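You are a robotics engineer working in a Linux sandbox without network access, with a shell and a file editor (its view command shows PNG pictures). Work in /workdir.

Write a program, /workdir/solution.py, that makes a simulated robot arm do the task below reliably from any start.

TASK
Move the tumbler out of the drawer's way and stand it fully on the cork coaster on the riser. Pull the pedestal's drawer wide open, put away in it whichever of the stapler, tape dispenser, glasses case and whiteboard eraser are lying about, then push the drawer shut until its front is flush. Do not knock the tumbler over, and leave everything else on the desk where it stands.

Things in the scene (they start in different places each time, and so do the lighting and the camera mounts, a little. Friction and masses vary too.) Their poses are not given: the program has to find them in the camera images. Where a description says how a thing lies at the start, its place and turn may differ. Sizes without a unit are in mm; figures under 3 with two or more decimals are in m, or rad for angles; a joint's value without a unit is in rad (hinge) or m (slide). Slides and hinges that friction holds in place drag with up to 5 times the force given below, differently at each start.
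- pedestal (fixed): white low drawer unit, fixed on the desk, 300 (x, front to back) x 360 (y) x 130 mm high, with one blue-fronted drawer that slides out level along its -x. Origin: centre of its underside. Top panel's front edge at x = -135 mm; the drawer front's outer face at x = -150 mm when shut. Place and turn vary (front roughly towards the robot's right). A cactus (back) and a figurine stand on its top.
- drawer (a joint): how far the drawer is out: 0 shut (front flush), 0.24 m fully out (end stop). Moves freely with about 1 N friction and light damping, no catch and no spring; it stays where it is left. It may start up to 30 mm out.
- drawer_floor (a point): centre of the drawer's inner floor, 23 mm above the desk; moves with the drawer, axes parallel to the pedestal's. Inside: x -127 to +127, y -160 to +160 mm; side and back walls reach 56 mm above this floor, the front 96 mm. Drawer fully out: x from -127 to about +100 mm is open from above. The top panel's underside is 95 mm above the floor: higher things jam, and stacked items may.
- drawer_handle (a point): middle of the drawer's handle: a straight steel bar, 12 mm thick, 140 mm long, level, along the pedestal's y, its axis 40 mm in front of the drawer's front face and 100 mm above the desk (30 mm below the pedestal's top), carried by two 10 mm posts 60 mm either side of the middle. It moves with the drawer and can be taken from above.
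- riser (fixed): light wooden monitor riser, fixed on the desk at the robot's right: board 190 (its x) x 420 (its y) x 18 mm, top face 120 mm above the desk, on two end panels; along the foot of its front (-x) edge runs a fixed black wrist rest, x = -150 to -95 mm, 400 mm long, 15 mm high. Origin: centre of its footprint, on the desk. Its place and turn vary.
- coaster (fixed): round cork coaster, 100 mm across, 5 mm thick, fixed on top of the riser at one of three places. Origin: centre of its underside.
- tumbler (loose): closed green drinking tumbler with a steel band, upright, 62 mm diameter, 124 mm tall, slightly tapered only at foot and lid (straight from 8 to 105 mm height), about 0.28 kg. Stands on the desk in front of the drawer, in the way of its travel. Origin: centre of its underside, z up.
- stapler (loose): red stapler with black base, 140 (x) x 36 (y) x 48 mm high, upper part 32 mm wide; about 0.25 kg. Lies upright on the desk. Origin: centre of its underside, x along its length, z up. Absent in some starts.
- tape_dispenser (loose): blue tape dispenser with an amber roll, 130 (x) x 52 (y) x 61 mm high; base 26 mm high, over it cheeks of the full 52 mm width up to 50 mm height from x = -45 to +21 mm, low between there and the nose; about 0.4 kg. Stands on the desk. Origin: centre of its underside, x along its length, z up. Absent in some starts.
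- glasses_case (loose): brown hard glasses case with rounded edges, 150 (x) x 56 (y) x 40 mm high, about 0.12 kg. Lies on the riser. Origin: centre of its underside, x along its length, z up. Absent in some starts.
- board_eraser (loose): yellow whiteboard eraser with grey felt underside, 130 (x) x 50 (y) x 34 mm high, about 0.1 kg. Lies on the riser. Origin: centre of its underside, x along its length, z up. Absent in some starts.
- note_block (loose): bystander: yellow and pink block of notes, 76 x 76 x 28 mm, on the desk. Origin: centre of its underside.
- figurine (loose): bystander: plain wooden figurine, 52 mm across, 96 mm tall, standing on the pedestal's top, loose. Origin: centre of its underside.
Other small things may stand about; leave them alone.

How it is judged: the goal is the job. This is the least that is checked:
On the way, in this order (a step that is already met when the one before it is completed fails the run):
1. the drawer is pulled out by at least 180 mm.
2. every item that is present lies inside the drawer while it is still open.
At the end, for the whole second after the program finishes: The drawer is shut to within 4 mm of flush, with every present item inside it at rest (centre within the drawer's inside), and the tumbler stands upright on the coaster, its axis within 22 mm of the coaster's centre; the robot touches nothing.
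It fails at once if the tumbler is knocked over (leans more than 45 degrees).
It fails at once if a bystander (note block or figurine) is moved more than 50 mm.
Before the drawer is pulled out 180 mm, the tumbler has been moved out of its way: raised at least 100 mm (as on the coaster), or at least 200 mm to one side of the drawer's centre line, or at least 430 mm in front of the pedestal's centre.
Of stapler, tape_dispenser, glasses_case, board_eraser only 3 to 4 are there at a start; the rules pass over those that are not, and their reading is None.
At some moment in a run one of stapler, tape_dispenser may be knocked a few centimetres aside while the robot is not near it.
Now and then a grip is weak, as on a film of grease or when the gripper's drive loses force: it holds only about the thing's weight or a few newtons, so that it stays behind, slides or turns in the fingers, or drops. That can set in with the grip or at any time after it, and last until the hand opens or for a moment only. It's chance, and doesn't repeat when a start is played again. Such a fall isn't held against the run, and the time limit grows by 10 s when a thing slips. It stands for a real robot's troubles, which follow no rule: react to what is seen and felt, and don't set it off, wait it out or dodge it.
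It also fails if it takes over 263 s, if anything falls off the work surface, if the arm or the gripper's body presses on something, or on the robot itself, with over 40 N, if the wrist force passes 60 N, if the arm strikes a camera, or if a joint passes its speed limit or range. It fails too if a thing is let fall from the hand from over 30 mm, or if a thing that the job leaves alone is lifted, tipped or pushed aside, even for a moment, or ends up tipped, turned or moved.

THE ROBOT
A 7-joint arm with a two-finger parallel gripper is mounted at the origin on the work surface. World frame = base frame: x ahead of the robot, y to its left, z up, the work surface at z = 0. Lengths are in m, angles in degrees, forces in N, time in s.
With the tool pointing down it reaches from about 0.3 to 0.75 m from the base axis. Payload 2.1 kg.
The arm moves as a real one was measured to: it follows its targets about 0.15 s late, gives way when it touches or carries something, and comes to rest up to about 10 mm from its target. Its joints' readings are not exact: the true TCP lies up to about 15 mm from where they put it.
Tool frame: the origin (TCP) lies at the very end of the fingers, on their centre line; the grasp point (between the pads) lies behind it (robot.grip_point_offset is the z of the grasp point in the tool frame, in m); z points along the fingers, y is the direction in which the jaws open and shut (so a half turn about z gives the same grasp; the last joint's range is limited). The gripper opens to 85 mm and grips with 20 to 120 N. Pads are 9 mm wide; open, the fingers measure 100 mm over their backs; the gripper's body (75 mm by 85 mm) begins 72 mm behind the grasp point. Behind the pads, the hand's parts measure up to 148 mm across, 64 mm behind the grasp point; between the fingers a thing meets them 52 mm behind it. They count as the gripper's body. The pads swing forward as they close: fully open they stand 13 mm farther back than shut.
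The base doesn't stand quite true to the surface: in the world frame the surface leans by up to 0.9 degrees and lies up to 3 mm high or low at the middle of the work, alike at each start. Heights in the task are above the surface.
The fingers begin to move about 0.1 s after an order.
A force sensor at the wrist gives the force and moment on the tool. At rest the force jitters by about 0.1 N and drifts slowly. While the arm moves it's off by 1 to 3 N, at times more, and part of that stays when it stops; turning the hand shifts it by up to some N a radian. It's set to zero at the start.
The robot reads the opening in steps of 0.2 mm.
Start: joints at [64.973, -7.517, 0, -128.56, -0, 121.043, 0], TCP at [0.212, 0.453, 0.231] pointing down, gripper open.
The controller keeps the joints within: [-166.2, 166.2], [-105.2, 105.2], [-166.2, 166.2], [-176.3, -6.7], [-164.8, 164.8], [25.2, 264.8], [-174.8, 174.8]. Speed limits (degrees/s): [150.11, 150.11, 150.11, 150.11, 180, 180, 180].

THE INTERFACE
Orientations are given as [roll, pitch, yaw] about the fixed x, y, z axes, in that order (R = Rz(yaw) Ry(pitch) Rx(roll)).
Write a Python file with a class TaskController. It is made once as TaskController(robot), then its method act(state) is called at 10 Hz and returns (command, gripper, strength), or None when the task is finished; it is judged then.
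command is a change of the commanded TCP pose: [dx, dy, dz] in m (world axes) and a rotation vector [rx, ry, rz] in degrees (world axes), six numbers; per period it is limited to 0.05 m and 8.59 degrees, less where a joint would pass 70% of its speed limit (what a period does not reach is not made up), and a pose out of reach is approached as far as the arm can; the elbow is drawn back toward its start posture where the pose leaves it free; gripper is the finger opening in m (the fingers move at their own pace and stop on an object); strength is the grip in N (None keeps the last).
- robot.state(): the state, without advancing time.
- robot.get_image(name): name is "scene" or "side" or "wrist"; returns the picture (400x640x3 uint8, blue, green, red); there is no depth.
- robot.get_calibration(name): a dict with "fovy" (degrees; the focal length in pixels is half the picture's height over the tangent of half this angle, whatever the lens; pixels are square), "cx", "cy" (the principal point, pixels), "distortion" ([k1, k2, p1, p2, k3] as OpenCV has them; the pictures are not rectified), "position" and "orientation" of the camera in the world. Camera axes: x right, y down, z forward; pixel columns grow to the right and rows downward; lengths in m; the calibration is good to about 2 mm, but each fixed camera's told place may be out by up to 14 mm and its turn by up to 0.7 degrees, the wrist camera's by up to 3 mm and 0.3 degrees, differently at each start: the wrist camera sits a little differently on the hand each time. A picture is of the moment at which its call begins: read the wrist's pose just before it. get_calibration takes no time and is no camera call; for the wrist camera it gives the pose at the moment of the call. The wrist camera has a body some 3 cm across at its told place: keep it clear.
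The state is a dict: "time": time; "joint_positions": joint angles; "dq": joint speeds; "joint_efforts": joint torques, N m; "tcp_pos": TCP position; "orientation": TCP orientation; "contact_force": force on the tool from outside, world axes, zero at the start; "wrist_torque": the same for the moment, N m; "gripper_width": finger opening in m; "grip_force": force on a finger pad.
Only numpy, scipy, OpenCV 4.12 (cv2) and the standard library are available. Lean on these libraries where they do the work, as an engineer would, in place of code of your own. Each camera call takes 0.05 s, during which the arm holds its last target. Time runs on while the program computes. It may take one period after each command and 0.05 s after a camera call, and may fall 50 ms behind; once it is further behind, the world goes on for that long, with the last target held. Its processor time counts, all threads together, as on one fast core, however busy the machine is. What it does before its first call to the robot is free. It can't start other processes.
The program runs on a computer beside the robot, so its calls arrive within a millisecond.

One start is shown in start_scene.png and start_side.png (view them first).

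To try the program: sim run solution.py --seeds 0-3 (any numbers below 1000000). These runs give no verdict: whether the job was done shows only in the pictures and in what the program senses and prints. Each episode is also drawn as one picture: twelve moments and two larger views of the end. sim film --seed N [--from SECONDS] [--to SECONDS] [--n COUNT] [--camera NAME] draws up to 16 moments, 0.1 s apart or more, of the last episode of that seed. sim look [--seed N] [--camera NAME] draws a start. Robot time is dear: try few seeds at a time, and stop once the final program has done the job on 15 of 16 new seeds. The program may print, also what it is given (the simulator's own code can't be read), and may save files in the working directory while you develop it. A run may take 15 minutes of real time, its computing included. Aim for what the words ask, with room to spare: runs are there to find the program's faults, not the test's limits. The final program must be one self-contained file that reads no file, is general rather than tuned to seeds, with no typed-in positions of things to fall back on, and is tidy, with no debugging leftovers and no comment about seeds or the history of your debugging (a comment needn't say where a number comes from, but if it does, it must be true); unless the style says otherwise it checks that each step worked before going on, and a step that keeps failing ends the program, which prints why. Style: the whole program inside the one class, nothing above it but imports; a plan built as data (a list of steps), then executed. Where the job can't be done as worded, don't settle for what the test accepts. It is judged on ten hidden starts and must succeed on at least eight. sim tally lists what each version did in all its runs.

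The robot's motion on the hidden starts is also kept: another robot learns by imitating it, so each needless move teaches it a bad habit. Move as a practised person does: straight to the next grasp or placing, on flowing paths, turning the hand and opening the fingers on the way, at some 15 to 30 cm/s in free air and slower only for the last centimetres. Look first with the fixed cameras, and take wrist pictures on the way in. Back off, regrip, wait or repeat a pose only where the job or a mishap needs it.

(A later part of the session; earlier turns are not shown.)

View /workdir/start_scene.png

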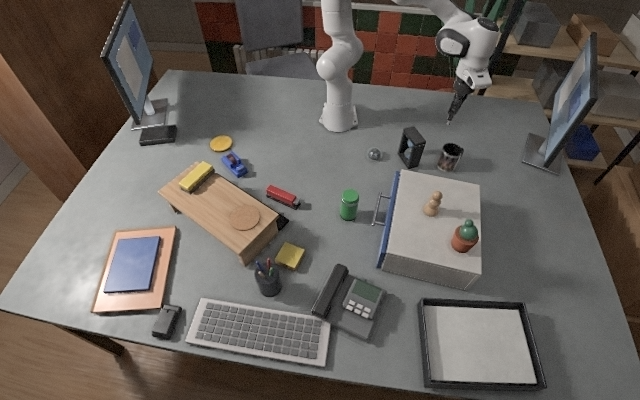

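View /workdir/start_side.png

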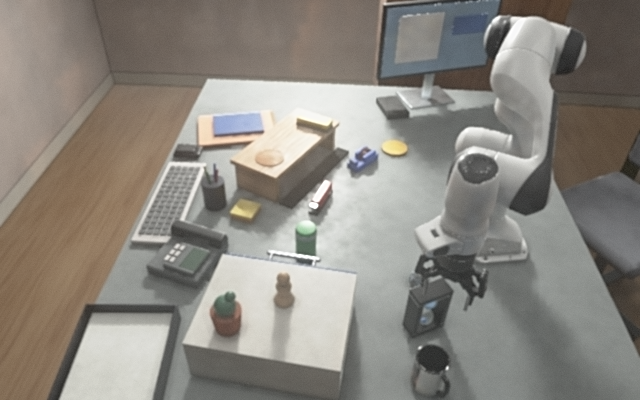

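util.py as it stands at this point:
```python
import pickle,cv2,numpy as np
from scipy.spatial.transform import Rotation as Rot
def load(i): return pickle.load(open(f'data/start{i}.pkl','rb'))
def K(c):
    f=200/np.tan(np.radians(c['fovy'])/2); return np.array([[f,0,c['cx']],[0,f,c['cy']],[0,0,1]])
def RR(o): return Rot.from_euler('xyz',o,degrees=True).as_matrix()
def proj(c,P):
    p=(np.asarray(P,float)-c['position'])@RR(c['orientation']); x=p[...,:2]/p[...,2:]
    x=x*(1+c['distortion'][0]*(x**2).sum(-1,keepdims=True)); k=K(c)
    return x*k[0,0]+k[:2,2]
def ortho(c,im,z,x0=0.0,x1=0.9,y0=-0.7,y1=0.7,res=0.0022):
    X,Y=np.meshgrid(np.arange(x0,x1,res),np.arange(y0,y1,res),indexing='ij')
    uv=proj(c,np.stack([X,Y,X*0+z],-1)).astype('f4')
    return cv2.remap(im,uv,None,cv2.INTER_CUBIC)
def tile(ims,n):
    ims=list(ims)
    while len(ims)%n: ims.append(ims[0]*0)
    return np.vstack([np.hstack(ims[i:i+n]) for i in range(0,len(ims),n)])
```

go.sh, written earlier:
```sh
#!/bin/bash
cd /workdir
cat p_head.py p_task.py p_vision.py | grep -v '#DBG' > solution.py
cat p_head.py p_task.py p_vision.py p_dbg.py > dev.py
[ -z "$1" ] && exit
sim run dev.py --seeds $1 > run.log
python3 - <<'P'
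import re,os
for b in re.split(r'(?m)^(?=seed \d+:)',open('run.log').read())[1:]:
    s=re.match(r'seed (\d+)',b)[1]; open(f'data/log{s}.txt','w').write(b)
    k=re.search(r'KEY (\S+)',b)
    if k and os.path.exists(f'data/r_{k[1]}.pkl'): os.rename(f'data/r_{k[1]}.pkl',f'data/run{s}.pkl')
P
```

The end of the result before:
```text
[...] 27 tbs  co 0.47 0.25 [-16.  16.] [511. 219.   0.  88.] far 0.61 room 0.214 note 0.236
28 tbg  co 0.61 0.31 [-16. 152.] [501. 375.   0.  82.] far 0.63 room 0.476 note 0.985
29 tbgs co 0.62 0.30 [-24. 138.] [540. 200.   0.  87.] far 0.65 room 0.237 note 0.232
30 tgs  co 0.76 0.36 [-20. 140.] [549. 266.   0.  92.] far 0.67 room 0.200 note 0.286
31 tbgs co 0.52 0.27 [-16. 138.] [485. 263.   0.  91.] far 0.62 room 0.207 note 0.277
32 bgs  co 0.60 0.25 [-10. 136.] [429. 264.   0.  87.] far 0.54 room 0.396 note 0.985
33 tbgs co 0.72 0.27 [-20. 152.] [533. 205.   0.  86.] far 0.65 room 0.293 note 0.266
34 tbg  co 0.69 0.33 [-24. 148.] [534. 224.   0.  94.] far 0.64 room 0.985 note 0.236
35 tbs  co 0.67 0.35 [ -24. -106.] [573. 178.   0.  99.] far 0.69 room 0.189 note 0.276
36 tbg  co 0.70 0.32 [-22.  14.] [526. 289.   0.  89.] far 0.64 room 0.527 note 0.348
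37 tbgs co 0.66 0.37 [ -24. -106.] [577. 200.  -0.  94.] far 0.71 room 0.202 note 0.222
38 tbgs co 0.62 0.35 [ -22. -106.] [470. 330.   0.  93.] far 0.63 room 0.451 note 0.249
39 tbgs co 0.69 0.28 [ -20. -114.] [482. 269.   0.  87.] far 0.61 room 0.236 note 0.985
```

```bash
cd /workdir; cat > ov.py <<'E'
from util import *
import sys
pics,shows,tr=pickle.load(open(f'data/run{sys.argv[1]}.pkl','rb'))
t0,t1=(float(x) for x in sys.argv[2:4]) if len(sys.argv)>3 else (0,999)
ims=[]
for i,(cam,st,c,im) in enumerate(pics):
    if not t0<=st['time']<=t1: continue
    im=im.copy()
    for j,n,h,f in shows:
        if j==i:
            cv2.drawContours(im,cv2.findContours(h,cv2.RETR_LIST,1)[0],-1,(200,0,200))
            if f:
                cv2.polylines(im,[f[0]],True,(255,255,0))
                for p in f[1]: cv2.circle(im,tuple(p.round().astype(int)),1,(255,255,255),-1)
    cv2.putText(im,'%.1f'%st['time'],(5,25),0,.9,(0,255,255),2); ims.append(im)
n=3 if len(ims)<=12 else 5
T=tile(ims,n); cv2.imwrite('a.png',cv2.resize(T,None,fx=3/n,fy=3/n,interpolation=cv2.INTER_AREA))
E
time ./go.sh 0; cat run.log; python3 ov.py 0
```

View /workdir/a.png

```text
seed 0: ran (6.83 s, 0.08 s of it while the program computed)
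  peaks (forces smoothed over 0.04 s; joint_speed as a share of its limit): {'wrist_N': 3.75, 'joint_speed': 0.4}
  printed:
    Traceback (most recent call last):
      File "/workdir/dev.py", line 981, in act
        try: out = self._act(state)
                   ~~~~~~~~~^^^^^^^
      File "/workdir/dev.py", line 75, in act
        return next(self.program, None)
      File "/workdir/dev.py", line 94, in run
        if not (yield from self.attempt(*step)):
                ^^^^^^^^^^^^^^^^^^^^^^^^^^^^^^
      File "/workdir/dev.py", line 104, in attempt
        yield from step(*arguments)
      File "/workdir/dev.py", line 167, in stand_tumbler
        yield from self.set_down(spot, look, (0.25, 0.19, 0.14), self.FULL_OPENING)
      File "/workdir/dev.py", line 374, in set_down
        touched = yield from self.travel(goal(), revise, stations, beyond=0.025)
                  ^^^^^^^^^^^^^^^^^^^^^^^^^^^^^^^^^^^^^^^^^^^^^^^^^^^^^^^^^^^^^^
      File "/workdir/dev.py", line 627, in travel
        return (yield from self.follow(path, creep=beyond and beyond + 0.006, until=touched, watch=watch))
                ^^^^^^^^^^^^^^^^^^^^^^^^^^^^^^^^^^^^^^^^^^^^^^^^^^^^^^^^^^^^^^^^^^^^^^^^^^^^^^^^^^^^^^^^^
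      File "/workdir/dev.py", line 657, in follow
        asked = watch(left) if watch else None
                ~~~~~^^^^^^
      File "/workdir/dev.py", line 611, in watch
        better = look(views.pop())
      File "/workdir/dev.py", line 369, in revise
        self.track_load(view)
        ~~~~~~~~~~~~~~~^^^^^^
      File "/workdir/dev.py", line 488, in track_load
        hand = view.hand_axes @ self.attitude((0, 0, 0, 0, load.lean)).as_matrix().T
               ^^^^^^^^^^^^^^
    AttributeError: 'types.SimpleNamespace' object has no attribute 'hand_axes'
    0.00 STEP survey
    0.00 survey tumbler [452.0 120.3 -0.0 95.3] front [518.3 278.6 0.0 81.7] riser [573.9 -407.7 -0.0 322.1] stapler [423.8 -34.2 -0.0 625.5] tape_dispenser [346.1 -237.0 -0.0 602.3] glasses_case [474.7 -487.9 120.0 132.8] board_eraser [564.6 -378.6 120.0 315.8] note_block [666.4 -89.7 -0.0 408.0] coaster [640.0 -274.1 125.0 322.1]
    0.23 STEP stand_tumbler
    0.23 route 1 0.233 0.000 -0.003
    1.78   track tumbler [490.2 123.0 -1.7 95.3] 0.744 66.298 72
    1.78    grasp [490.2 123.0 64.2 115.5 0.0] 0.085 0.056
    2.23   track tumbler [488.5 122.9 -1.5 95.3] 0.841 109.597 72
    2.23    grasp [488.5 122.9 64.4 115.5 0.0] 0.085 0.056
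    2.48   track tumbler [485.4 120.3 -1.7 95.3] 0.883 163.791 72
    2.48    grasp [485.4 120.3 64.2 115.5 0.0] 0.085 0.059
    3.58 closed 0.060 66.141 [488.8 122.4 60.0 116.1] [485.4 120.4 64.2 115.5 0.0]
    3.58 route 1 0.272 0.000 -0.003
    Traceback (most recent call last):
      File "/workdir/dev.py", line 981, in act
        try: out = self._act(state)
                   ~~~~~~~~~^^^^^^^
      File "/workdir/dev.py", line 75, in act
        return next(self.program, None)
      File "/workdir/dev.py", line 94, in run
        if not (yield from self.attempt(*step)):
                ^^^^^^^^^^^^^^^^^^^^^^^^^^^^^^
      File "/workdir/dev.py", line 104, in attempt
        yield from step(*arguments)
      File "/workdir/dev.py", line 167, in stand_tumbler
        yield from self.set_down(spot, look, (0.25, 0.19, 0.14), self.FULL_OPENING)
      File "/workdir/dev.py", line 374, in set_down
        touched = yield from self.travel(goal(), revise, stations, beyond=0.025)
                  ^^^^^^^^^^^^^^^^^^^^^^^^^^^^^^^^^^^^^^^^^^^^^^^^^^^^^^^^^^^^^^
      File "/workdir/dev.py", line 627, in travel
        return (yield from self.follow(path, creep=beyond and beyond + 0.006, until=touched, watch=watch))
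                ^^^^^^^^^^^^^^^^^^^^^^^^^^^^^^^^^^^^^^^^^^^^^^^^^^^^^^^^^^^^^^^^^^^^^^^^^^^^^^^^^^^^^^^^^
      File "/workdir/dev.py", line 657, in follow
        asked = watch(left) if watch else None
                ~~~~~^^^^^^
      File "/workdir/dev.py", line 611, in watch
        better = look(views.pop())
      File "/workdir/dev.py", line 369, in revise
        self.track_load(view)
        ~~~~~~~~~~~~~~~^^^^^^
      File "/workdir/dev.py", line 488, in track_load
        hand = view.hand_axes @ self.attitude((0, 0, 0, 0, load.lean)).as_matrix().T
               ^^^^^^^^^^^^^^
    AttributeError: 'types.SimpleNamespace' object has no attribute 'hand_axes'
    
    KEY 1.24354
seed 0 drawn, picture: /workdir/pics/film_46_0.png
1 run

real	0m15.561s
user	0m0.085s
sys	0m0.030s
```

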